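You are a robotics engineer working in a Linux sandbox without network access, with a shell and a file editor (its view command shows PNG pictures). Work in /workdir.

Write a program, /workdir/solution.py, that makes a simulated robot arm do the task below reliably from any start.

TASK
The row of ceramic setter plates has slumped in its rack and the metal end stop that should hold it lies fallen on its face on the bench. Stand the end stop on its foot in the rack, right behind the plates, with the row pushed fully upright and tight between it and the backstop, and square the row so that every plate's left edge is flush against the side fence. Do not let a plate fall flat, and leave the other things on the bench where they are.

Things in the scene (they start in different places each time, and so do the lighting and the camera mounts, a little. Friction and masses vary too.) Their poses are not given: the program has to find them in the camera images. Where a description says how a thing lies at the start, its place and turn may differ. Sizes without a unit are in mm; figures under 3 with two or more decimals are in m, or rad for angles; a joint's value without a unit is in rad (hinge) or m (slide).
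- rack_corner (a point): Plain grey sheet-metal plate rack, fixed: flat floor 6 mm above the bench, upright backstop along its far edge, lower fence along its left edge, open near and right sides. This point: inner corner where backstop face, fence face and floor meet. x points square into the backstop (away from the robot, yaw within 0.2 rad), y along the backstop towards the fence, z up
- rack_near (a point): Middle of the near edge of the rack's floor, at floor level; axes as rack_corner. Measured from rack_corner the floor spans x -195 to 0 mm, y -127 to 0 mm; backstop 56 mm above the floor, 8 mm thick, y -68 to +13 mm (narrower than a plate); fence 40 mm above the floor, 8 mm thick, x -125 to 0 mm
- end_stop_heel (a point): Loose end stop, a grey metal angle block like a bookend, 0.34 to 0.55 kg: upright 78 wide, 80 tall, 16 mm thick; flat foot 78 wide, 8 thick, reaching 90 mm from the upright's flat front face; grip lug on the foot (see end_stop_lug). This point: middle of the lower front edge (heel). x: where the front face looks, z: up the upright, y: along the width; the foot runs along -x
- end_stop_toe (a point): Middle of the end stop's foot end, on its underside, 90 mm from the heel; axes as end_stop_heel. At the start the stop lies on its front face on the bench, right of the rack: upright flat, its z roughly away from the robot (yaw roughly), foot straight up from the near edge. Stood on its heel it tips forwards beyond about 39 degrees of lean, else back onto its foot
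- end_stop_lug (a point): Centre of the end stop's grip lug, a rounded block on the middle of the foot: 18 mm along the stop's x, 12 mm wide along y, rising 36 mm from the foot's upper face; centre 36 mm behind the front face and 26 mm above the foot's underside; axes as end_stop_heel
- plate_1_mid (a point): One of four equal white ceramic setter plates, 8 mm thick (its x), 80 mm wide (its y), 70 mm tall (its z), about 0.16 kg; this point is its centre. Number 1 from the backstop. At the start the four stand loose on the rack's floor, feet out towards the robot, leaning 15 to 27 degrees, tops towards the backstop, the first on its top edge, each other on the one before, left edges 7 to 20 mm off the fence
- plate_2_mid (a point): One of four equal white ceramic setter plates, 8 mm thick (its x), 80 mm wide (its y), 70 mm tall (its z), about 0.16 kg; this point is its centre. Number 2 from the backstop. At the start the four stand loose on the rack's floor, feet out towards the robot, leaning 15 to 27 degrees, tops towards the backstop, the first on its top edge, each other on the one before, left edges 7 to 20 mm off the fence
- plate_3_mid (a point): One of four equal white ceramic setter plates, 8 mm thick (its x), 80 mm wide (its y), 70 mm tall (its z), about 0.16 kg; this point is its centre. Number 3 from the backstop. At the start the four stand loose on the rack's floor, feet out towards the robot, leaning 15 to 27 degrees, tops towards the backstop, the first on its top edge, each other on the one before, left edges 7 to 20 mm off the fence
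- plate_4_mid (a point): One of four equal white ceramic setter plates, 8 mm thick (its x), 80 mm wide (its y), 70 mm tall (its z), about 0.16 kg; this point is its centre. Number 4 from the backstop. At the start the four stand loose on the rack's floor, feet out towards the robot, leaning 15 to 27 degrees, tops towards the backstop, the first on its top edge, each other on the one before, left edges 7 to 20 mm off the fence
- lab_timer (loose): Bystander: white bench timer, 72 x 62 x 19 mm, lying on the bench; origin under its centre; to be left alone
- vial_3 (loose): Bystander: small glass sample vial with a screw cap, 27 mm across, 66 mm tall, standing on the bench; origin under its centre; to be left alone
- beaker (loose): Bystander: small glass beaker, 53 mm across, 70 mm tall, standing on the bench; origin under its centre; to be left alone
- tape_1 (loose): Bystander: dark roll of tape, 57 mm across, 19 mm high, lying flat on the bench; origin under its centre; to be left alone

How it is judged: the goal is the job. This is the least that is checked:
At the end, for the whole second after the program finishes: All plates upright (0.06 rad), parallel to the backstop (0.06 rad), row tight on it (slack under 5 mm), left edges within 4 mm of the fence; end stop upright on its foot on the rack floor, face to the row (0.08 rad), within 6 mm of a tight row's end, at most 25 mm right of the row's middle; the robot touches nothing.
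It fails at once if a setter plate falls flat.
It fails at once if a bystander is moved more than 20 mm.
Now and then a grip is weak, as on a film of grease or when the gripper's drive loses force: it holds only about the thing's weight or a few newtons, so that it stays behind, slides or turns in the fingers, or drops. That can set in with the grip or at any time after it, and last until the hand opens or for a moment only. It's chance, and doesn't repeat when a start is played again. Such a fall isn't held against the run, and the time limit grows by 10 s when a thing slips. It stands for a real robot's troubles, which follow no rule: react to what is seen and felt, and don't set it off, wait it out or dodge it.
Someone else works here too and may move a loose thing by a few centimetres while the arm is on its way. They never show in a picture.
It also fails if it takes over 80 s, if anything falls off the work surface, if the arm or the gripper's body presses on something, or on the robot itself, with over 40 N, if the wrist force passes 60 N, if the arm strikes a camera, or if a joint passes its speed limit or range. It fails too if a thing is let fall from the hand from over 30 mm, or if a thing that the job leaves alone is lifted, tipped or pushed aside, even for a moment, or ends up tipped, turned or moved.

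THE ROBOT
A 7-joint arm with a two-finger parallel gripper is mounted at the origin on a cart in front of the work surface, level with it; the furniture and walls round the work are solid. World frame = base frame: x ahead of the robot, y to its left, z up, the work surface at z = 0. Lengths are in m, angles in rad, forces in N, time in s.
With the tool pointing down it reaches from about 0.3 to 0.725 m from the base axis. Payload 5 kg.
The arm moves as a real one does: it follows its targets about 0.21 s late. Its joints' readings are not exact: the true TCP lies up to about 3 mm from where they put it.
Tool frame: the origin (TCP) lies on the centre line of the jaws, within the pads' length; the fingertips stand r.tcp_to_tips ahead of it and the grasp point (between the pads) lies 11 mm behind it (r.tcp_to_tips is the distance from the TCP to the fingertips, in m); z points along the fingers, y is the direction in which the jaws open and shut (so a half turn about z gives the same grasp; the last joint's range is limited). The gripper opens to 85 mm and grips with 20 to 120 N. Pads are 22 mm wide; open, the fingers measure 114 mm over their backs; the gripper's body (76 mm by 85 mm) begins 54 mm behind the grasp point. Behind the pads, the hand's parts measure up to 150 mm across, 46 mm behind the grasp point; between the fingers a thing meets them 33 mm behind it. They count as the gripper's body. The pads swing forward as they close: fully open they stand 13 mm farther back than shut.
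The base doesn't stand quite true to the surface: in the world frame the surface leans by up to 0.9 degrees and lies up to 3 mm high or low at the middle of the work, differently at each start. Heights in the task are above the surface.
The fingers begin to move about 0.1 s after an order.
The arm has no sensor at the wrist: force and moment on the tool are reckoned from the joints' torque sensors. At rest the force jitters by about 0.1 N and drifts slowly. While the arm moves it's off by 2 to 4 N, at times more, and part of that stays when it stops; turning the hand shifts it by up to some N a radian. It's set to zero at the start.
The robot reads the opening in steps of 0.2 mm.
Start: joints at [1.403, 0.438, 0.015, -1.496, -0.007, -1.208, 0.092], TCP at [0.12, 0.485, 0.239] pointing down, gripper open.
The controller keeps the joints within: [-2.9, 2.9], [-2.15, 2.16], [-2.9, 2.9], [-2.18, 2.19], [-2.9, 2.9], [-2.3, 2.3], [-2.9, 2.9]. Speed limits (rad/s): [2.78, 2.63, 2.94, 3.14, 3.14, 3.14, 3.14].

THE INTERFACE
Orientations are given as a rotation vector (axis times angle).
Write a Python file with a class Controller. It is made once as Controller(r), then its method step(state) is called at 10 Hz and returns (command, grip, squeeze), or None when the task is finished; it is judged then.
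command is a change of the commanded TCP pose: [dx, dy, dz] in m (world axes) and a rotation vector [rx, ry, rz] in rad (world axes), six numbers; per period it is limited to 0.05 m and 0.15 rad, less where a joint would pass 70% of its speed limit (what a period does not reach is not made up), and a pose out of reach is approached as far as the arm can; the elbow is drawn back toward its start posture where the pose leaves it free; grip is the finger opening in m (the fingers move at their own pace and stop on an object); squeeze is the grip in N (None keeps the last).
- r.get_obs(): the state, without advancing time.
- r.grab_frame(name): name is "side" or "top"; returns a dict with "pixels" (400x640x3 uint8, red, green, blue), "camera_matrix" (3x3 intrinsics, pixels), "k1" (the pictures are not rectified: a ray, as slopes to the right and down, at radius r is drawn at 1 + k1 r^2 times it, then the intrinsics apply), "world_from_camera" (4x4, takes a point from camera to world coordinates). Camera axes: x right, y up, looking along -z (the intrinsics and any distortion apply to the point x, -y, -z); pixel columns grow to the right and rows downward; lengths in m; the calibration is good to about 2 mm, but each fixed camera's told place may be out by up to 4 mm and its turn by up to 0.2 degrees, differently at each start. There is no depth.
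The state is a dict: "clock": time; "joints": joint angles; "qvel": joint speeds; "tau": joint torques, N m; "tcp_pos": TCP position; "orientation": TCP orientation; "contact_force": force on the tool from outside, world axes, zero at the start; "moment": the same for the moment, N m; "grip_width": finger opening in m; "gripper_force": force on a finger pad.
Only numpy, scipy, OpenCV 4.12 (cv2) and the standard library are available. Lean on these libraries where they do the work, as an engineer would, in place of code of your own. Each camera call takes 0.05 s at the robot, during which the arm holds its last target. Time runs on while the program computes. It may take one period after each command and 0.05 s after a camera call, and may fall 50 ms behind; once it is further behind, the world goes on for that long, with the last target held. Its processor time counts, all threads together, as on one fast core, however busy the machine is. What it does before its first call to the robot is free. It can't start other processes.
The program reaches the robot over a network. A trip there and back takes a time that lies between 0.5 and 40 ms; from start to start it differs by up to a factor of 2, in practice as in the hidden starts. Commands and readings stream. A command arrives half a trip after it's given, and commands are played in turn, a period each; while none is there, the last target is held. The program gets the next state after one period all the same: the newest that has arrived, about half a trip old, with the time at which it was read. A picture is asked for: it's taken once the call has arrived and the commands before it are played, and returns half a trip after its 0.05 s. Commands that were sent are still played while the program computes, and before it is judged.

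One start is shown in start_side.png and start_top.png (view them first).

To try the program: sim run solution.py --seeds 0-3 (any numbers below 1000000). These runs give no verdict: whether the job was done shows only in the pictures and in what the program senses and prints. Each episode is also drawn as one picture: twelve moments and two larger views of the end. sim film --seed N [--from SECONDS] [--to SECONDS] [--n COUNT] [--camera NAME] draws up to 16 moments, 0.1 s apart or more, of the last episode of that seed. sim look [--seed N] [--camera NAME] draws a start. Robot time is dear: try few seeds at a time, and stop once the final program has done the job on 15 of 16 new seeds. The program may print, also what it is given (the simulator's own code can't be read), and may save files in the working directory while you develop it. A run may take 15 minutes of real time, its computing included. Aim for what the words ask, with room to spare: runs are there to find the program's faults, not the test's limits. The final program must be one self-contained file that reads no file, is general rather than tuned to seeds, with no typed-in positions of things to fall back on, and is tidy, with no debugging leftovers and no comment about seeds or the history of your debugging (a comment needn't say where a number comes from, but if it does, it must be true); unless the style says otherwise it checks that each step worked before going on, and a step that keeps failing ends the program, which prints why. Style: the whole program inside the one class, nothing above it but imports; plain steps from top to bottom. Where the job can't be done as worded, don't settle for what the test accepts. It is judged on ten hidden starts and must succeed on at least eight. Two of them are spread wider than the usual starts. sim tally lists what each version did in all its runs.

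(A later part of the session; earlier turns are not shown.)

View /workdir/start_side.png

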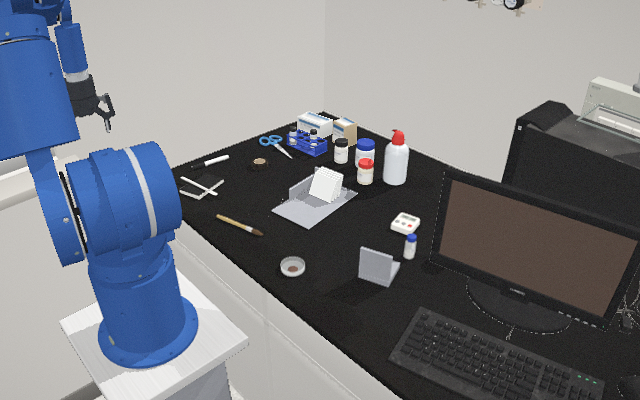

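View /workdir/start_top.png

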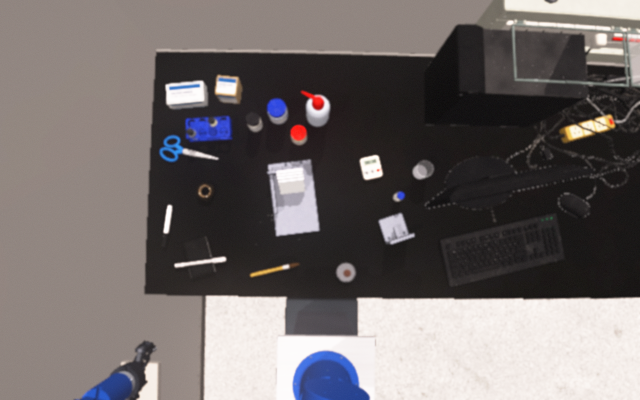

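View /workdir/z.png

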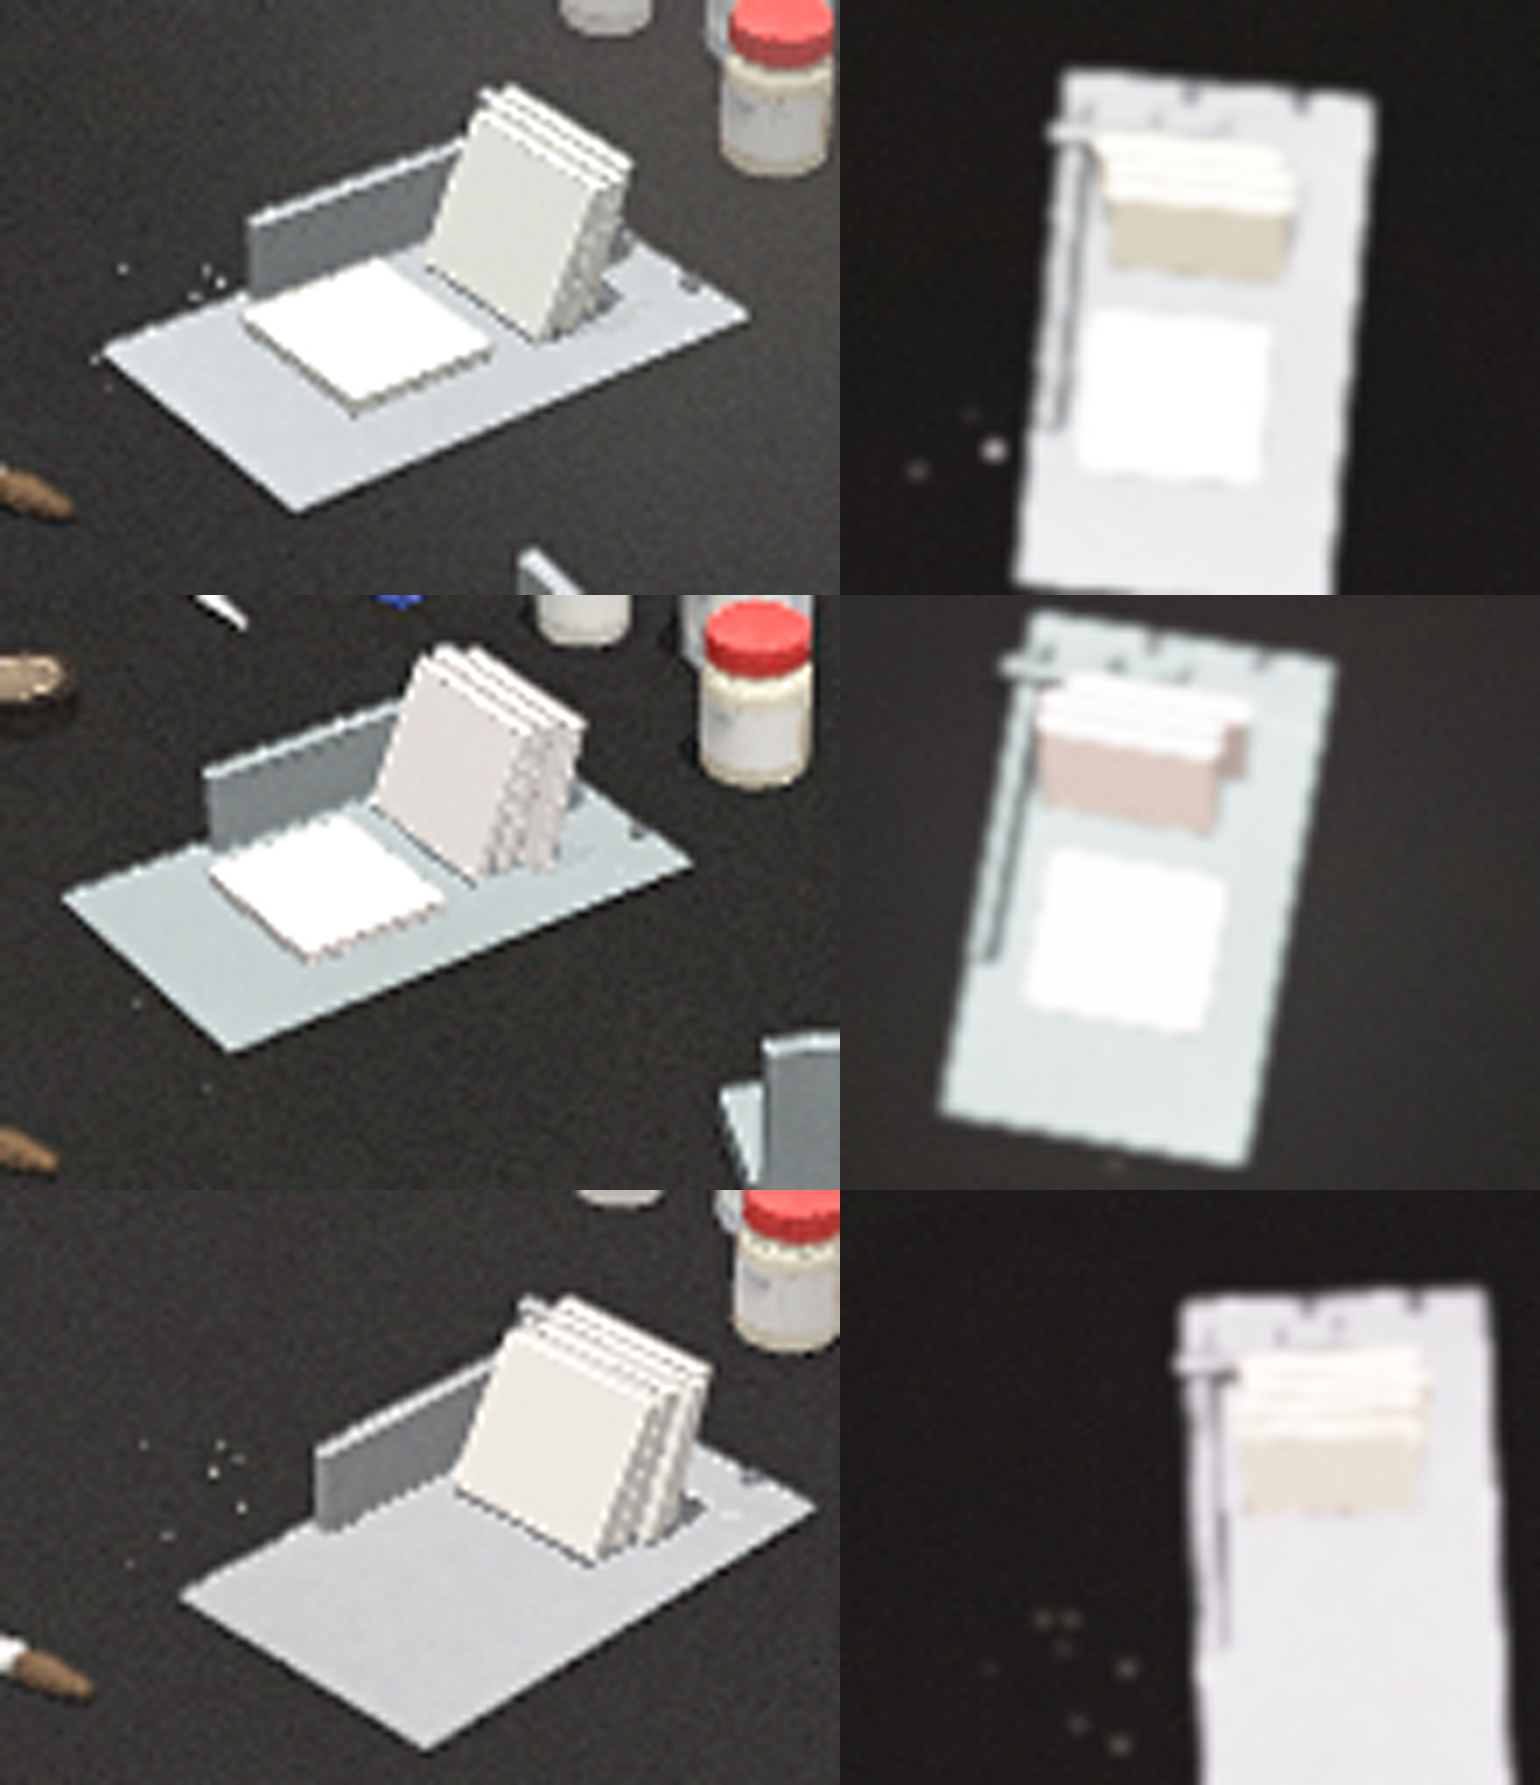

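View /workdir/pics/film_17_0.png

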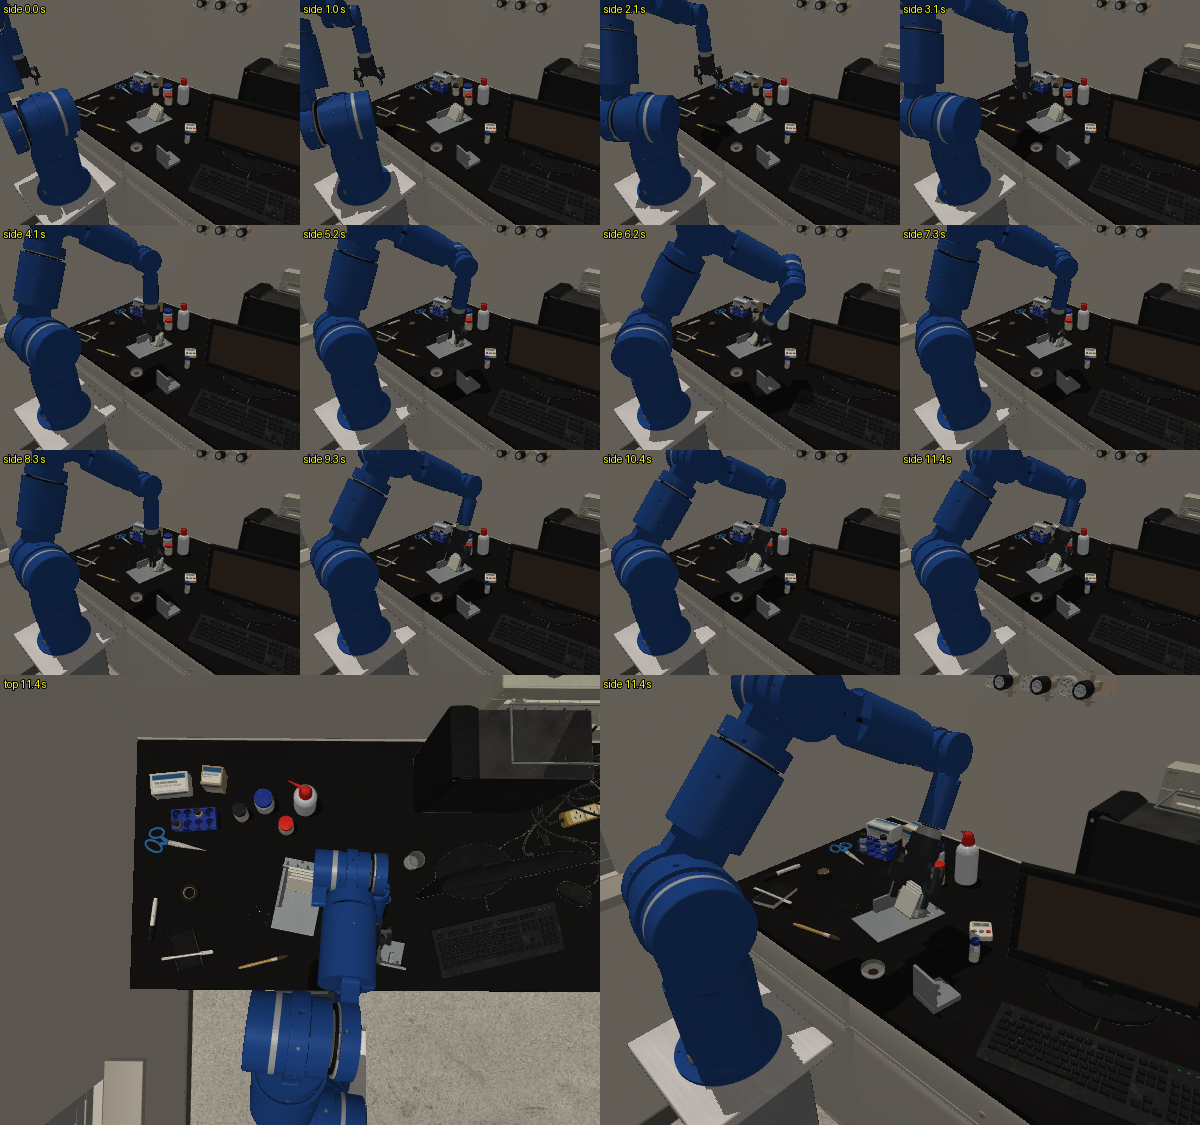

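```bash
cd /workdir; cat > fitk.py <<'E'
import pickle,numpy as np
from scipy.spatial.transform import Rotation as R
from scipy.optimize import least_squares
import itertools
np.set_printoptions(precision=4,suppress=True,linewidth=200)
log,fr=pickle.load(open('kin.pkl','rb'))
Q=np.array([s['joints'] for s,c in log]);P=np.array([s['tcp_pos'] for s,c in log]);O=R.from_rotvec([s['orientation'] for s,c in log])
for sg in itertools.product([1,-1],repeat=3):
    sgn=[1,1,sg[0],-1,sg[1],-1,sg[2]]
    r=R.identity(len(Q));Z=[]
    for i in range(7):
        r=r*R.from_euler('zy'[i%2],sgn[i]*Q[:,[i]])
        if i%2==0: Z.append(r.apply([0,0,1]))
    A=np.stack(Z,-1).reshape(-1,4)
    x,res,*_=np.linalg.lstsq(A,P.ravel())
    d=(r.inv()*O).as_rotvec()
    print(sg,x,np.sqrt(res/len(A)),d.mean(0),d.std(0))
for s,c in log: print(round(s['clock'],2),s['tcp_pos'],s['contact_force'].round(1),s['moment'].round(2),round(s['grip_width'],4),round(s['gripper_force'],1),s['joints'].round(2))
E
python3 fitk.py; time (for s in $(seq 16 63); do sim look --seed $s --camera side; done | tail -1)
python3 - <<'E'
import cv2,glob,numpy as np,re
fs=sorted(glob.glob('/workdir/pics/look_*.png'),key=lambda f:int(re.findall(r'\d+',f)[-1]))[-48:]
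A=[]
for i,f in enumerate(fs):
    a=cv2.imread(f)[130:330,230:470].copy(); cv2.putText(a,str(16+i),(3,190),0,.6,(0,255,255),2);A.append(a)
cv2.imwrite('/workdir/z.png',np.vstack([np.hstack(A[i:i+8]) for i in range(0,48,8)]))
E
```

View /workdir/z.png

```text
(1, 1, 1) [0.4194 0.2114 0.413  0.2156] [0.0197] [-0.      0.      3.1411] [0. 0. 0.]
(1, 1, -1) [0.4194 0.2114 0.413  0.2156] [0.0197] [0.     0.     2.0664] [0.    0.    1.784]
(1, -1, 1) [ 0.5209 -0.2492  0.596  -0.1944] [0.0241] [ 0.1624 -0.3608 -2.3214] [0.2599 0.3491 1.8755]
(1, -1, -1) [ 0.5209 -0.2492  0.596  -0.1944] [0.0241] [-0.0001  0.3276  1.9338] [0.0001 0.3877 2.0072]
(-1, 1, 1) [-0.6177  1.0467 -0.0444  0.1347] [0.0777] [ 0.0247  0.1534 -1.2611] [0.0225 0.1144 2.5903]
(-1, 1, -1) [-0.6177  1.0467 -0.0444  0.1347] [0.0777] [ 0.0315  0.0989 -0.0874] [0.0631 0.1694 2.7636]
(-1, -1, 1) [-0.5379  0.8758  0.0282  0.0234] [0.0792] [ 0.1422 -0.235  -2.0412] [0.2785 0.3948 1.8569]
(-1, -1, -1) [-0.5379  0.8758  0.0282  0.0234] [0.0792] [-0.      0.1977 -0.1533] [0.0001 0.4129 2.7458]
0.0 [0.1201 0.485  0.2388] [0. 0. 0.] [-0. -0. -0.] 0.0855 0.0 [ 1.4   0.44  0.02 -1.5  -0.01 -1.21  0.09]
0.1 [0.1201 0.485  0.2388] [ 0. -0. -0.] [-0.01  0.   -0.  ] 0.0855 0.0 [ 1.4   0.44  0.02 -1.5  -0.01 -1.21  0.09]
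0.2 [0.1231 0.4803 0.2374] [-3.5  1.6 -2.4] [0.09 0.36 0.04] 0.085 0.0 [ 1.4   0.44  0.01 -1.51 -0.   -1.21  0.09]
0.3 [0.1376 0.4652 0.2362] [-2.8 -0.5  0.3] [-0.12  0.42  0.09] 0.085 0.0 [ 1.38  0.42 -0.01 -1.54  0.01 -1.19  0.09]
0.4 [0.1602 0.4448 0.2381] [ 0.3 -0.5 -0.4] [-0.09 -0.06  0.02] 0.085 0.0 [ 1.35  0.4  -0.04 -1.57  0.02 -1.18  0.08]
0.5 [0.182  0.4251 0.2403] [ 1.  -0.8 -0.7] [-0.15 -0.17  0.01] 0.085 0.0 [ 1.31  0.38 -0.07 -1.59  0.03 -1.17  0.07]
0.6 [0.2015 0.4058 0.2407] [ 0.6 -0.9 -0. ] [-0.15 -0.11  0.01] 0.085 0.0 [ 1.28  0.36 -0.1  -1.62  0.04 -1.16  0.06]
0.7 [0.2208 0.386  0.2404] [ 0.5 -0.1 -1.2] [-0.05 -0.13 -0.02] 0.085 0.0 [ 1.24  0.35 -0.12 -1.64  0.04 -1.16  0.05]
0.8 [0.2406 0.3659 0.2403] [ 1. -0. -1.] [-0.05 -0.22 -0.04] 0.085 0.0 [ 1.2   0.35 -0.15 -1.65  0.05 -1.15  0.03]
0.9 [0.2605 0.3459 0.2404] [ 1.6  0.4 -0.7] [ 0.03 -0.3  -0.08] 0.085 0.0 [ 1.15  0.34 -0.17 -1.66  0.06 -1.15  0.01]
1.0 [0.2802 0.3259 0.2405] [ 0.2 -0.3 -1.1] [-0.08 -0.04 -0.  ] 0.085 0.0 [ 1.1   0.34 -0.19 -1.66  0.07 -1.14 -0.  ]
1.1 [0.2997 0.3056 0.2413] [ 1.7  0.  -1. ] [-0.04 -0.31 -0.06] 0.085 0.0 [ 1.05  0.34 -0.21 -1.66  0.07 -1.14 -0.02]
1.2 [0.3182 0.2842 0.2418] [ 2.3 -0.6 -1.2] [-0.14 -0.43 -0.08] 0.085 0.0 [ 1.    0.34 -0.22 -1.66  0.08 -1.14 -0.04]
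1.3 [0.338  0.2643 0.2423] [ 1.1 -0.4 -0.3] [-0.07 -0.2  -0.04] 0.085 0.0 [ 0.94  0.35 -0.24 -1.65  0.09 -1.14 -0.06]
1.4 [0.3593 0.2456 0.2425] [ 1.7  0.5 -0.4] [ 0.07 -0.29 -0.08] 0.085 0.0 [ 0.88  0.36 -0.25 -1.64  0.1  -1.14 -0.08]
1.5 [0.3797 0.2259 0.2424] [ 1.8  0.6 -0.6] [ 0.06 -0.32 -0.08] 0.085 0.0 [ 0.82  0.38 -0.26 -1.62  0.1  -1.15 -0.09]
1.6 [0.3992 0.206  0.2425] [ 3.3 -0.7 -1.7] [-0.17 -0.52 -0.14] 0.085 0.0 [ 0.76  0.4  -0.26 -1.59  0.11 -1.16 -0.1 ]
1.7 [0.4134 0.1901 0.2419] [ 2.2 -2.9 -0.5] [-0.43 -0.29 -0.05] 0.085 0.0 [ 0.71  0.41 -0.26 -1.57  0.11 -1.16 -0.11]
1.8 [0.4185 0.1816 0.2416] [ 3.2 -3.3 -0.7] [-0.51 -0.51 -0.11] 0.085 0.0 [ 0.69  0.42 -0.26 -1.57  0.11 -1.17 -0.11]
1.9 [0.4196 0.1814 0.2416] [ 3.3 -2.6 -0.8] [-0.45 -0.56 -0.13] 0.085 0.0 [ 0.68  0.42 -0.26 -1.56  0.11 -1.17 -0.11]
2.0 [0.4189 0.1858 0.2406] [ 2.3 -0.6 -2.1] [-0.24 -0.43 -0.1 ] 0.085 0.0 [ 0.68  0.42 -0.24 -1.56  0.11 -1.17 -0.11]
2.1 [0.4191 0.1874 0.2399] [ 1.7 -1.4 -2. ] [-0.37 -0.32 -0.08] 0.085 0.0 [ 0.68  0.42 -0.23 -1.56  0.11 -1.17 -0.11]
2.2 [0.42   0.1869 0.2396] [ 2.1 -0.6 -1.5] [-0.17 -0.39 -0.11] 0.085 0.0 [ 0.67  0.42 -0.23 -1.56  0.1  -1.17 -0.11]
2.42 [0.4215 0.186  0.2389] [ 1.8 -0.8 -1.3] [-0.26 -0.31 -0.06] 0.085 0.0 [ 0.66  0.42 -0.21 -1.56  0.09 -1.17 -0.1 ]
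2.52 [0.4196 0.1805 0.2366] [ 3.4 -1.  -0. ] [-0.25 -0.56 -0.12] 0.0739 0.0 [ 0.65  0.42 -0.21 -1.57  0.09 -1.17 -0.1 ]
2.62 [0.418  0.1673 0.2327] [ 2.8  0.2 -0.6] [-0.07 -0.5  -0.12] 0.0597 0.0 [ 0.63  0.41 -0.22 -1.59  0.09 -1.16 -0.1 ]
2.72 [0.4192 0.1465 0.231 ] [ 1.8 -0.6 -1.4] [-0.17 -0.33 -0.08] 0.0447 0.0 [ 0.6   0.4  -0.23 -1.61  0.1  -1.14 -0.11]
2.82 [0.4204 0.1247 0.2295] [ 2.8 -1.8  0.9] [-0.25 -0.47 -0.11] 0.029 0.0 [ 0.57  0.39 -0.25 -1.63  0.1  -1.13 -0.11]
2.92 [0.4206 0.1044 0.2268] [ 2.9 -1.  -0.9] [-0.2  -0.5  -0.14] 0.0132 0.0 [ 0.54  0.39 -0.26 -1.65  0.11 -1.12 -0.12]
3.02 [0.4204 0.0852 0.2232] [ 3.4 -2.5 -1.5] [-0.49 -0.6  -0.15] 0.0003 0.0 [ 0.5   0.39 -0.27 -1.67  0.11 -1.1  -0.13]
3.12 [0.4202 0.0654 0.2198] [ 2.8 -2.3 -1.1] [-0.44 -0.47 -0.13] 0.0 0.0 [ 0.47  0.39 -0.28 -1.68  0.12 -1.09 -0.14]
3.22 [0.4203 0.0455 0.2171] [ 3.1 -2.2  0.3] [-0.35 -0.54 -0.15] 0.0 0.0 [ 0.43  0.39 -0.29 -1.69  0.12 -1.08 -0.15]
3.32 [0.4205 0.0257 0.215 ] [ 2.4 -2.3  0.3] [-0.37 -0.42 -0.12] 0.0 0.0 [ 0.39  0.39 -0.3  -1.7   0.12 -1.07 -0.16]
3.42 [0.4209 0.0059 0.2134] [ 3.3 -3.4 -1.4] [-0.66 -0.55 -0.2 ] 0.0 0.0 [ 0.34  0.39 -0.3  -1.71  0.13 -1.06 -0.17]
3.52 [ 0.4212 -0.014   0.211 ] [ 2.7 -3.1 -0.9] [-0.59 -0.46 -0.16] 0.0 0.0 [ 0.3   0.39 -0.31 -1.71  0.13 -1.05 -0.18]
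3.62 [ 0.421  -0.0339  0.2075] [ 3.3 -4.9 -1.4] [-0.92 -0.54 -0.2 ] 0.0 0.0 [ 0.25  0.4  -0.31 -1.71  0.14 -1.04 -0.19]
3.72 [ 0.4197 -0.0539  0.2034] [ 3.5 -4.  -2.2] [-0.81 -0.56 -0.2 ] 0.0 0.0 [ 0.21  0.41 -0.31 -1.71  0.15 -1.04 -0.21]
3.82 [ 0.4171 -0.0737  0.1987] [ 4.6 -4.7 -0.3] [-0.82 -0.81 -0.28] 0.0 0.0 [ 0.16  0.42 -0.32 -1.71  0.15 -1.03 -0.22]
3.92 [ 0.4158 -0.0933  0.1949] [ 2.7 -3.1 -0.9] [-0.52 -0.45 -0.17] 0.0 0.0 [ 0.11  0.43 -0.32 -1.71  0.15 -1.03 -0.23]
4.02 [ 0.4151 -0.1091  0.1927] [ 3.  -3.1 -0.8] [-0.48 -0.51 -0.18] 0.0 0.0 [ 0.08  0.44 -0.32 -1.7   0.16 -1.02 -0.23]
4.12 [ 0.4151 -0.1167  0.1919] [ 4.  -5.8 -0.6] [-0.93 -0.7  -0.27] 0.0 0.0 [ 0.06  0.45 -0.32 -1.7   0.16 -1.02 -0.23]
4.22 [ 0.4172 -0.1159  0.1911] [ 4.5 -4.2 -0.5] [-0.72 -0.76 -0.27] 0.0 0.0 [ 0.05  0.45 -0.31 -1.7   0.16 -1.02 -0.23]
4.32 [ 0.4194 -0.1129  0.1899] [ 2.9 -3.8 -2.2] [-0.79 -0.45 -0.19] 0.0 0.0 [ 0.05  0.45 -0.29 -1.7   0.15 -1.02 -0.23]
4.42 [ 0.4207 -0.1127  0.1893] [ 2.2 -4.1 -2.3] [-0.83 -0.33 -0.18] 0.0 0.0 [ 0.04  0.45 -0.28 -1.7   0.15 -1.02 -0.22]
4.52 [ 0.4212 -0.1139  0.1889] [ 2.9 -5.1 -0. ] [-0.87 -0.5  -0.21] 0.0 0.0 [ 0.04  0.45 -0.28 -1.7   0.14 -1.02 -0.22]
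4.73 [ 0.4216 -0.1147  0.188 ] [ 2.5 -3.6 -0.4] [-0.69 -0.44 -0.18] 0.0 0.0 [ 0.02  0.45 -0.26 -1.7   0.13 -1.01 -0.21]
4.83 [ 0.4211 -0.1154  0.1875] [ 3.9 -4.  -0.7] [-0.74 -0.61 -0.24] 0.012 0.0 [ 0.    0.44 -0.25 -1.7   0.15 -1.02 -0.24]
4.93 [ 0.4182 -0.1143  0.1867] [ 3.1 -3.  -1.7] [-0.67 -0.54 -0.24] 0.0271 0.0 [-0.05  0.44 -0.23 -1.69  0.18 -1.04 -0.28]
5.03 [ 0.4195 -0.1153  0.189 ] [ 4.3 -4.4  0.7] [-0.78 -0.72 -0.34] 0.0398 0.0 [-0.11  0.44 -0.2  -1.67  0.22 -1.08 -0.33]
5.13 [ 0.4201 -0.1165  0.1908] [ 3.2 -4.5 -0.6] [-0.9  -0.51 -0.32] 0.0399 0.0 [-0.18  0.45 -0.17 -1.65  0.26 -1.11 -0.39]
5.23 [ 0.4198 -0.1171  0.1908] [ 3.9 -3.9 -0.7] [-0.82 -0.59 -0.39] 0.0399 0.0 [-0.25  0.46 -0.14 -1.63  0.3  -1.15 -0.44]
5.33 [ 0.4195 -0.1172  0.1903] [ 2.3 -3.1 -1.9] [-0.84 -0.33 -0.27] 0.0399 0.0 [-0.31  0.48 -0.11 -1.61  0.34 -1.19 -0.49]
5.43 [ 0.4195 -0.1172  0.19  ] [ 3.6 -6.1 -0.7] [-1.2  -0.5  -0.46] 0.0399 0.0 [-0.37  0.5  -0.09 -1.59  0.37 -1.23 -0.53]
5.53 [ 0.4195 -0.1172  0.1899] [ 3.5 -4.7 -1.1] [-1.03 -0.47 -0.45] 0.0399 0.0 [-0.43  0.52 -0.06 -1.56  0.4  -1.28 -0.57]
5.63 [ 0.4195 -0.1172  0.1897] [ 2.9 -3.5 -0.9] [-0.88 -0.36 -0.4 ] 0.0399 0.0 [-0.48  0.54 -0.03 -1.54  0.43 -1.32 -0.6 ]
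5.73 [ 0.4196 -0.1174  0.1894] [ 3.7 -4.5  1.1] [-0.8  -0.49 -0.52] 0.0399 0.0 [-0.53  0.57 -0.   -1.52  0.45 -1.36 -0.63]
5.83 [ 0.4197 -0.1186  0.1882] [ 3.5 -3.5 -1.5] [-0.92 -0.41 -0.49] 0.0399 0.0 [-0.57  0.59  0.02 -1.51  0.47 -1.38 -0.64]
5.93 [ 0.4193 -0.1175  0.1884] [ 3.5 -5.  -1.2] [-1.1  -0.4  -0.55] 0.0399 0.0 [-0.59  0.6   0.03 -1.5   0.47 -1.4  -0.65]
6.03 [ 0.4197 -0.116   0.1893] [ 3.3 -3.2 -1. ] [-0.89 -0.37 -0.49] 0.0399 0.0 [-0.6   0.6   0.04 -1.5   0.48 -1.4  -0.65]
6.13 [ 0.4205 -0.1144  0.1898] [ 2.9 -4.2 -1.9] [-1.14 -0.3  -0.47] 0.0399 0.0 [-0.6   0.6   0.05 -1.5   0.48 -1.41 -0.65]
6.23 [ 0.4215 -0.1136  0.19  ] [ 3.9 -5.1 -1.3] [-1.15 -0.44 -0.61] 0.0399 0.0 [-0.61  0.6   0.06 -1.5   0.48 -1.41 -0.65]
6.33 [ 0.4223 -0.1134  0.1902] [ 4.  -3.  -0.9] [-0.88 -0.43 -0.56] 0.0399 0.0 [-0.61  0.6   0.06 -1.5   0.48 -1.41 -0.65]
6.55 [ 0.4215 -0.1148  0.1895] [ 3.2 -4.1 -0.1] [-0.89 -0.33 -0.44] 0.0399 0.0 [-0.62  0.6   0.08 -1.5   0.47 -1.41 -0.64]
6.65 [ 0.4189 -0.1158  0.1865] [ 3.6 -4.6 -1.2] [-0.96 -0.44 -0.56] 0.0279 0.0 [-0.61  0.59  0.08 -1.51  0.46 -1.39 -0.63]
6.75 [ 0.4192 -0.114   0.1856] [ 2.5 -3.8 -0.8] [-0.91 -0.29 -0.37] 0.013 0.0 [-0.59  0.57  0.07 -1.53  0.43 -1.36 -0.61]
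6.85 [ 0.4197 -0.1127  0.1872] [ 3.5 -3.3 -1.4] [-0.95 -0.42 -0.47] 0.0081 0.0 [-0.55  0.54  0.06 -1.56  0.41 -1.32 -0.58]
6.95 [ 0.4198 -0.1126  0.188 ] [ 2.3 -5.1 -0.1] [-1.02 -0.32 -0.35] 0.0079 0.0 [-0.5   0.51  0.05 -1.58  0.37 -1.28 -0.54]
7.05 [ 0.4197 -0.1125  0.188 ] [ 2.6 -4.6 -0.5] [-0.97 -0.38 -0.35] 0.0079 0.0 [-0.46  0.48  0.03 -1.61  0.34 -1.24 -0.5 ]
7.15 [ 0.4195 -0.1125  0.1877] [ 2.9 -5.1  0.2] [-0.97 -0.44 -0.34] 0.0079 0.0 [-0.41  0.46  0.02 -1.63  0.3  -1.2  -0.45]
7.25 [ 0.4193 -0.1125  0.1876] [ 3.9 -5.4 -2.6] [-1.24 -0.58 -0.43] 0.0079 0.0 [-0.35  0.44  0.   -1.66  0.25 -1.15 -0.4 ]
7.35 [ 0.4192 -0.1126  0.1876] [ 3.3 -5.1 -0.8] [-1.01 -0.52 -0.33] 0.0079 0.0 [-0.3   0.42 -0.02 -1.68  0.21 -1.12 -0.34]
7.45 [ 0.4191 -0.1127  0.1876] [ 4.3 -6.  -2.2] [-1.23 -0.66 -0.37] 0.0079 0.0 [-0.24  0.4  -0.03 -1.71  0.15 -1.08 -0.28]
7.55 [ 0.4189 -0.1125  0.1876] [ 3.5 -3.3 -0.9] [-0.66 -0.58 -0.24] 0.0079 0.0 [-0.18  0.39 -0.05 -1.73  0.1  -1.04 -0.21]
7.65 [ 0.4189 -0.1103  0.1879] [ 4.  -4.1 -0.8] [-0.8  -0.68 -0.27] 0.0079 0.0 [-0.13  0.39 -0.07 -1.75  0.07 -1.02 -0.17]
7.75 [ 0.42   -0.1103  0.1883] [ 4.2 -3.7 -1.3] [-0.74 -0.71 -0.26] 0.0079 0.0 [-0.12  0.38 -0.07 -1.75  0.05 -1.01 -0.15]
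7.85 [ 0.4203 -0.1128  0.1886] [ 4.3 -4.3 -0. ] [-0.75 -0.74 -0.26] 0.0079 0.0 [-0.11  0.38 -0.08 -1.76  0.04 -1.01 -0.14]
7.95 [ 0.4199 -0.115   0.1887] [ 3.  -4.5 -0.9] [-0.8  -0.51 -0.2 ] 0.0079 0.0 [-0.11  0.38 -0.08 -1.76  0.04 -1.   -0.13]
8.05 [ 0.4198 -0.1156  0.1889] [ 3.7 -4.  -0.4] [-0.7  -0.64 -0.24] 0.0079 0.0 [-0.11  0.38 -0.08 -1.76  0.04 -1.   -0.13]
8.15 [ 0.42   -0.1152  0.1891] [ 3.6 -3.9 -0.3] [-0.69 -0.62 -0.23] 0.0079 0.0 [-0.11  0.38 -0.08 -1.76  0.04 -1.   -0.13]
8.37 [ 0.4202 -0.1148  0.1893] [ 3.1 -4.8  0.1] [-0.84 -0.52 -0.21] 0.0079 0.0 [-0.11  0.38 -0.08 -1.76  0.04 -1.   -0.13]
8.47 [ 0.4179 -0.1159  0.1909] [ 3.6 -4.6 -1.3] [-0.86 -0.71 -0.27] 0.0201 0.0 [-0.11  0.38 -0.08 -1.75  0.03 -1.02 -0.12]
8.57 [ 0.4181 -0.1177  0.1937] [ 3.  -4.6 -0. ] [-0.77 -0.56 -0.18] 0.035 0.0 [-0.11  0.4  -0.08 -1.72  0.02 -1.07 -0.11]
8.67 [ 0.4195 -0.1168  0.1935] [ 2.1 -3.9 -1.4] [-0.74 -0.42 -0.09] 0.05 0.0 [-0.11  0.43 -0.07 -1.67  0.01 -1.12 -0.1 ]
8.77 [ 0.4198 -0.1156  0.1924] [ 3.6 -4.8 -2. ] [-0.9  -0.72 -0.13] 0.0645 0.0 [-0.11  0.47 -0.05 -1.63 -0.   -1.18 -0.09]
8.87 [ 0.4198 -0.1155  0.192 ] [ 3.  -4.1 -1.4] [-0.76 -0.66 -0.06] 0.0784 0.0 [-0.12  0.5  -0.04 -1.58 -0.02 -1.24 -0.07]
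8.97 [ 0.4199 -0.1158  0.1921] [ 2.3 -5.8 -1.6] [-1.03 -0.61  0.03] 0.085 0.0 [-0.12  0.54 -0.03 -1.53 -0.03 -1.31 -0.06]
9.07 [ 0.4199 -0.1158  0.1922] [ 1.9 -6.  -1.4] [-1.05 -0.56  0.1 ] 0.085 0.0 [-0.13  0.57 -0.01 -1.48 -0.04 -1.37 -0.05]
9.17 [ 0.42   -0.1157  0.1922] [ 3.  -4.  -1.9] [-0.75 -0.8   0.03] 0.085 0.0 [-0.13  0.61  0.01 -1.43 -0.05 -1.43 -0.04]
9.27 [ 0.4201 -0.1157  0.1922] [ 2.2 -3.7 -0.5] [-0.63 -0.63  0.08] 0.085 0.0 [-0.14  0.65  0.02 -1.38 -0.06 -1.49 -0.03]
9.37 [ 0.4205 -0.1156  0.192 ] [ 3.4 -3.6 -3.4] [-0.74 -1.03  0.05] 0.085 0.0 [-0.14  0.68  0.04 -1.34 -0.08 -1.55 -0.02]
9.47 [ 0.4215 -0.1152  0.19  ] [ 3.8 -5.3 -3.6] [-0.98 -1.07  0.19] 0.085 0.0 [-0.15  0.71  0.05 -1.3  -0.09 -1.59 -0.01]
9.57 [ 0.4202 -0.1149  0.1896] [ 1.7 -4.7 -3. ] [-0.86 -0.78  0.23] 0.085 0.0 [-0.15  0.72  0.06 -1.29 -0.09 -1.61 -0.01]
9.67 [ 0.4199 -0.1149  0.1904] [ 1.5 -6.1 -2. ] [-1.05 -0.71  0.33] 0.085 0.0 [-0.16  0.73  0.06 -1.28 -0.09 -1.62 -0.01]
9.77 [ 0.4203 -0.115   0.1909] [ 2.  -6.  -2.6] [-1.07 -0.82  0.31] 0.085 0.0 [-0.16  0.73  0.07 -1.28 -0.09 -1.63 -0.01]
9.87 [ 0.4203 -0.115   0.1906] [ 2.5 -5.4 -2.4] [-0.95 -0.87  0.25] 0.085 0.0 [-0.16  0.73  0.07 -1.28 -0.09 -1.63 -0.01]
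picture: /workdir/pics/look_49.png

real	1m17.204s
user	0m0.907s
sys	0m0.184s
```

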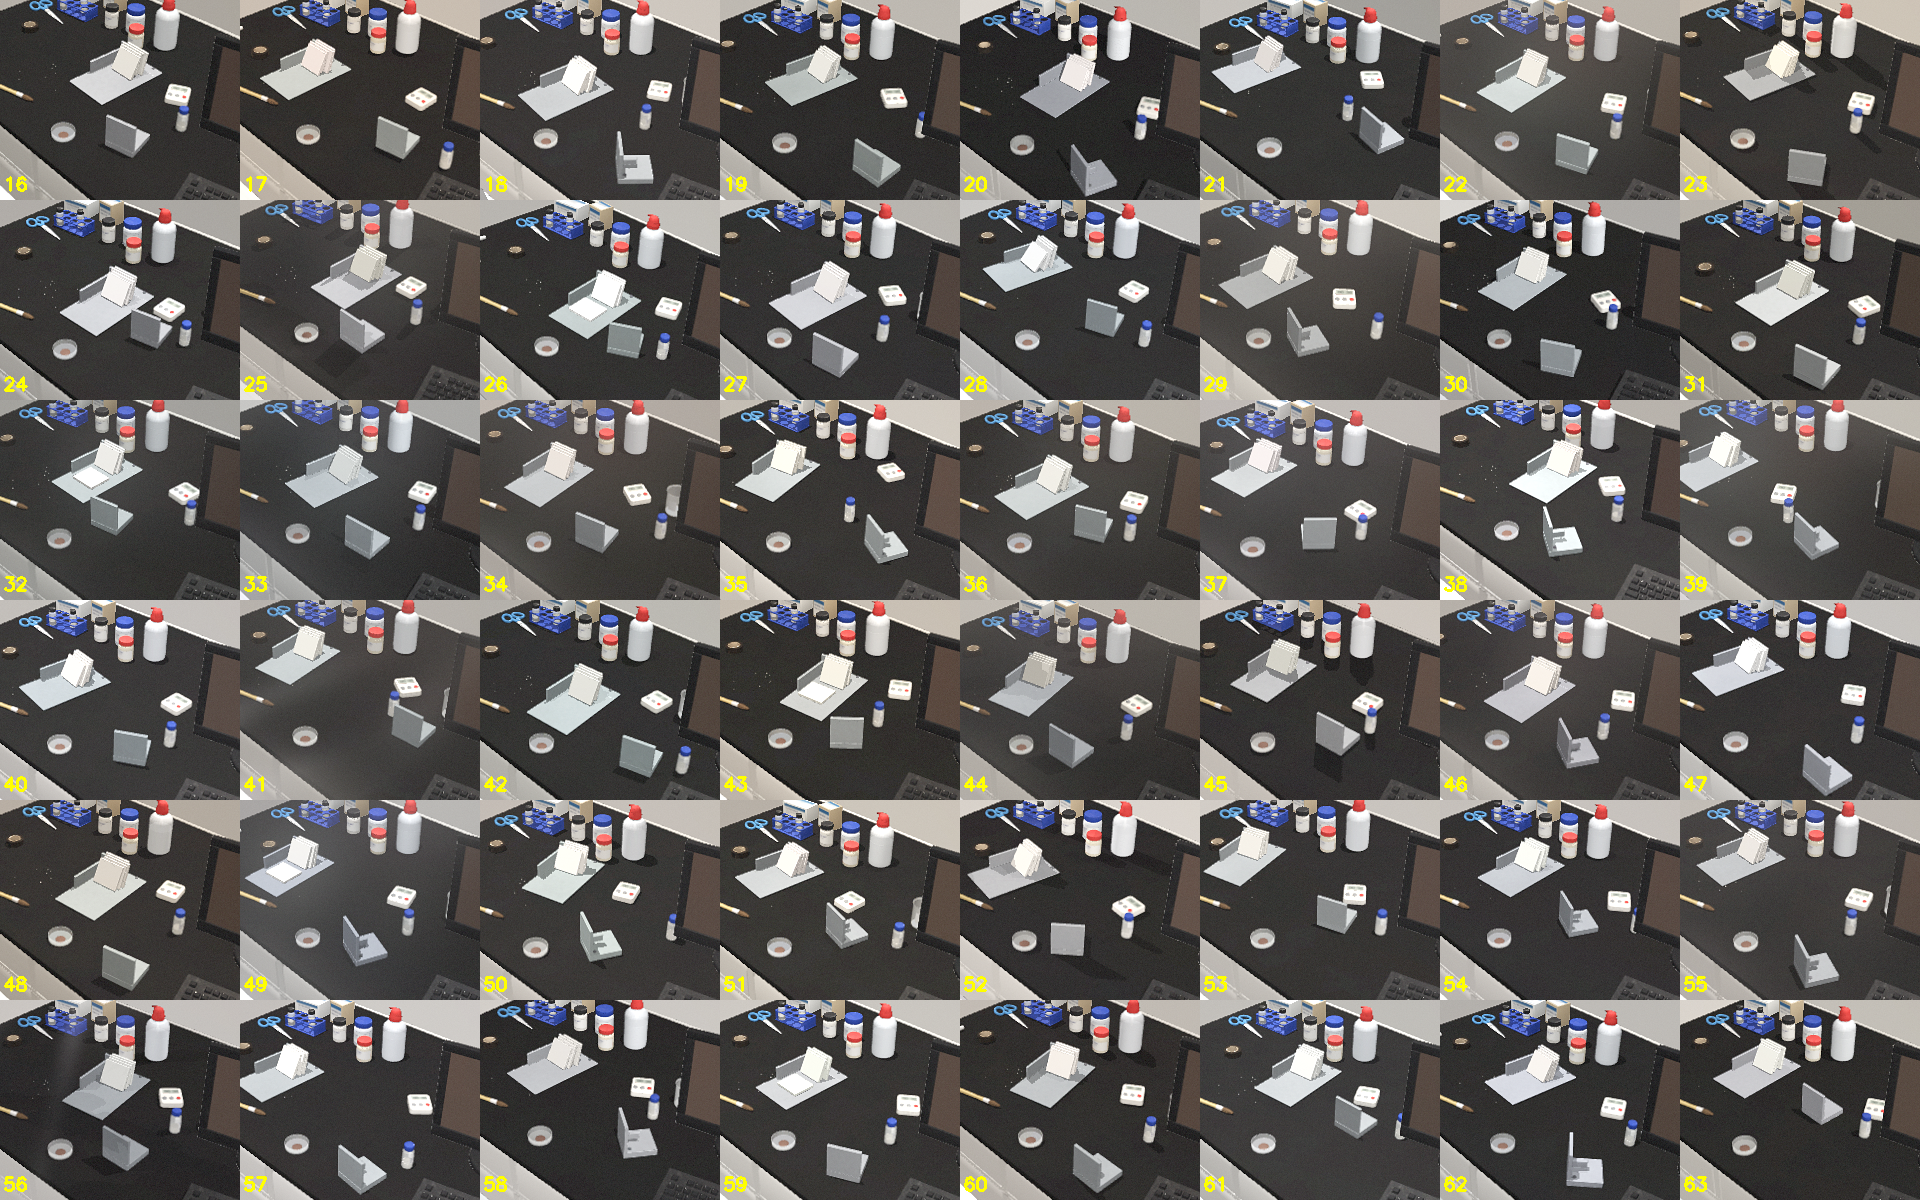

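```bash
cd /workdir; cat > fitk.py <<'E'
import pickle,numpy as np,cv2
from scipy.spatial.transform import Rotation as R
np.set_printoptions(precision=4,suppress=True,linewidth=200)
log,fr=pickle.load(open('kin.pkl','rb'))
Q=np.array([s['joints'] for s,c in log]);P=np.array([s['tcp_pos'] for s,c in log]);O=R.from_rotvec([s['orientation'] for s,c in log])
sgn=[1,1,1,-1,1,-1,1]
r=R.identity(len(Q));Z=[];names=[]
for i in range(7):
    r=r*R.from_euler('zy'[i%2],sgn[i]*Q[:,[i]])
    for k in ([0,1,2] if i%2==0 else [0]):
        Z.append(r.apply(np.eye(3)[k]));names.append((i+1,'xyz'[k]))
A=np.stack(Z,-1).reshape(-1,len(Z))
x,res,rk,sv=np.linalg.lstsq(A,P.ravel())
print(list(zip(names,x.round(4).tolist())),np.sqrt(res/len(A)),sv)
S=[cv2.resize(np.clip(f['side']['pixels'][90:250,300:440]*1.8,0,255).astype('u1'),None,fx=3,fy=3,interpolation=cv2.INTER_CUBIC) for s,f in fr[1:]]
T=[cv2.resize(f['top']['pixels'][80:400,220:500],None,fx=1.5,fy=1.5,interpolation=cv2.INTER_CUBIC) for s,f in fr[1:]]
cv2.imwrite('z.png',np.vstack([np.hstack(S),np.hstack(T)])[...,::-1])
E
python3 fitk.py; python3 -c "import mujoco"; python3 -c "import matplotlib"
```

View /workdir/z.png

```text
[((1, 'x'), -0.0), ((1, 'y'), 0.0998), ((1, 'z'), 0.331), ((2, 'x'), 0.0), ((3, 'x'), -0.0), ((3, 'y'), -0.0827), ((3, 'z'), 0.4201), ((4, 'x'), -0.0), ((5, 'x'), 0.0), ((5, 'y'), -0.0598), ((5, 'z'), 0.3407), ((6, 'x'), -0.0), ((7, 'x'), 0.0), ((7, 'y'), 0.0), ((7, 'z'), 0.3508)] [0.] [23.7279 21.626  19.3612  2.6014  2.2137  1.5566  1.3944  1.1832  1.1488  0.5513  0.4297  0.2864  0.2421  0.2259  0.1258]
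Traceback (most recent call last):
  File "<string>", line 1, in <module>
    import matplotlib
ModuleNotFoundError: No module named 'matplotlib'
```

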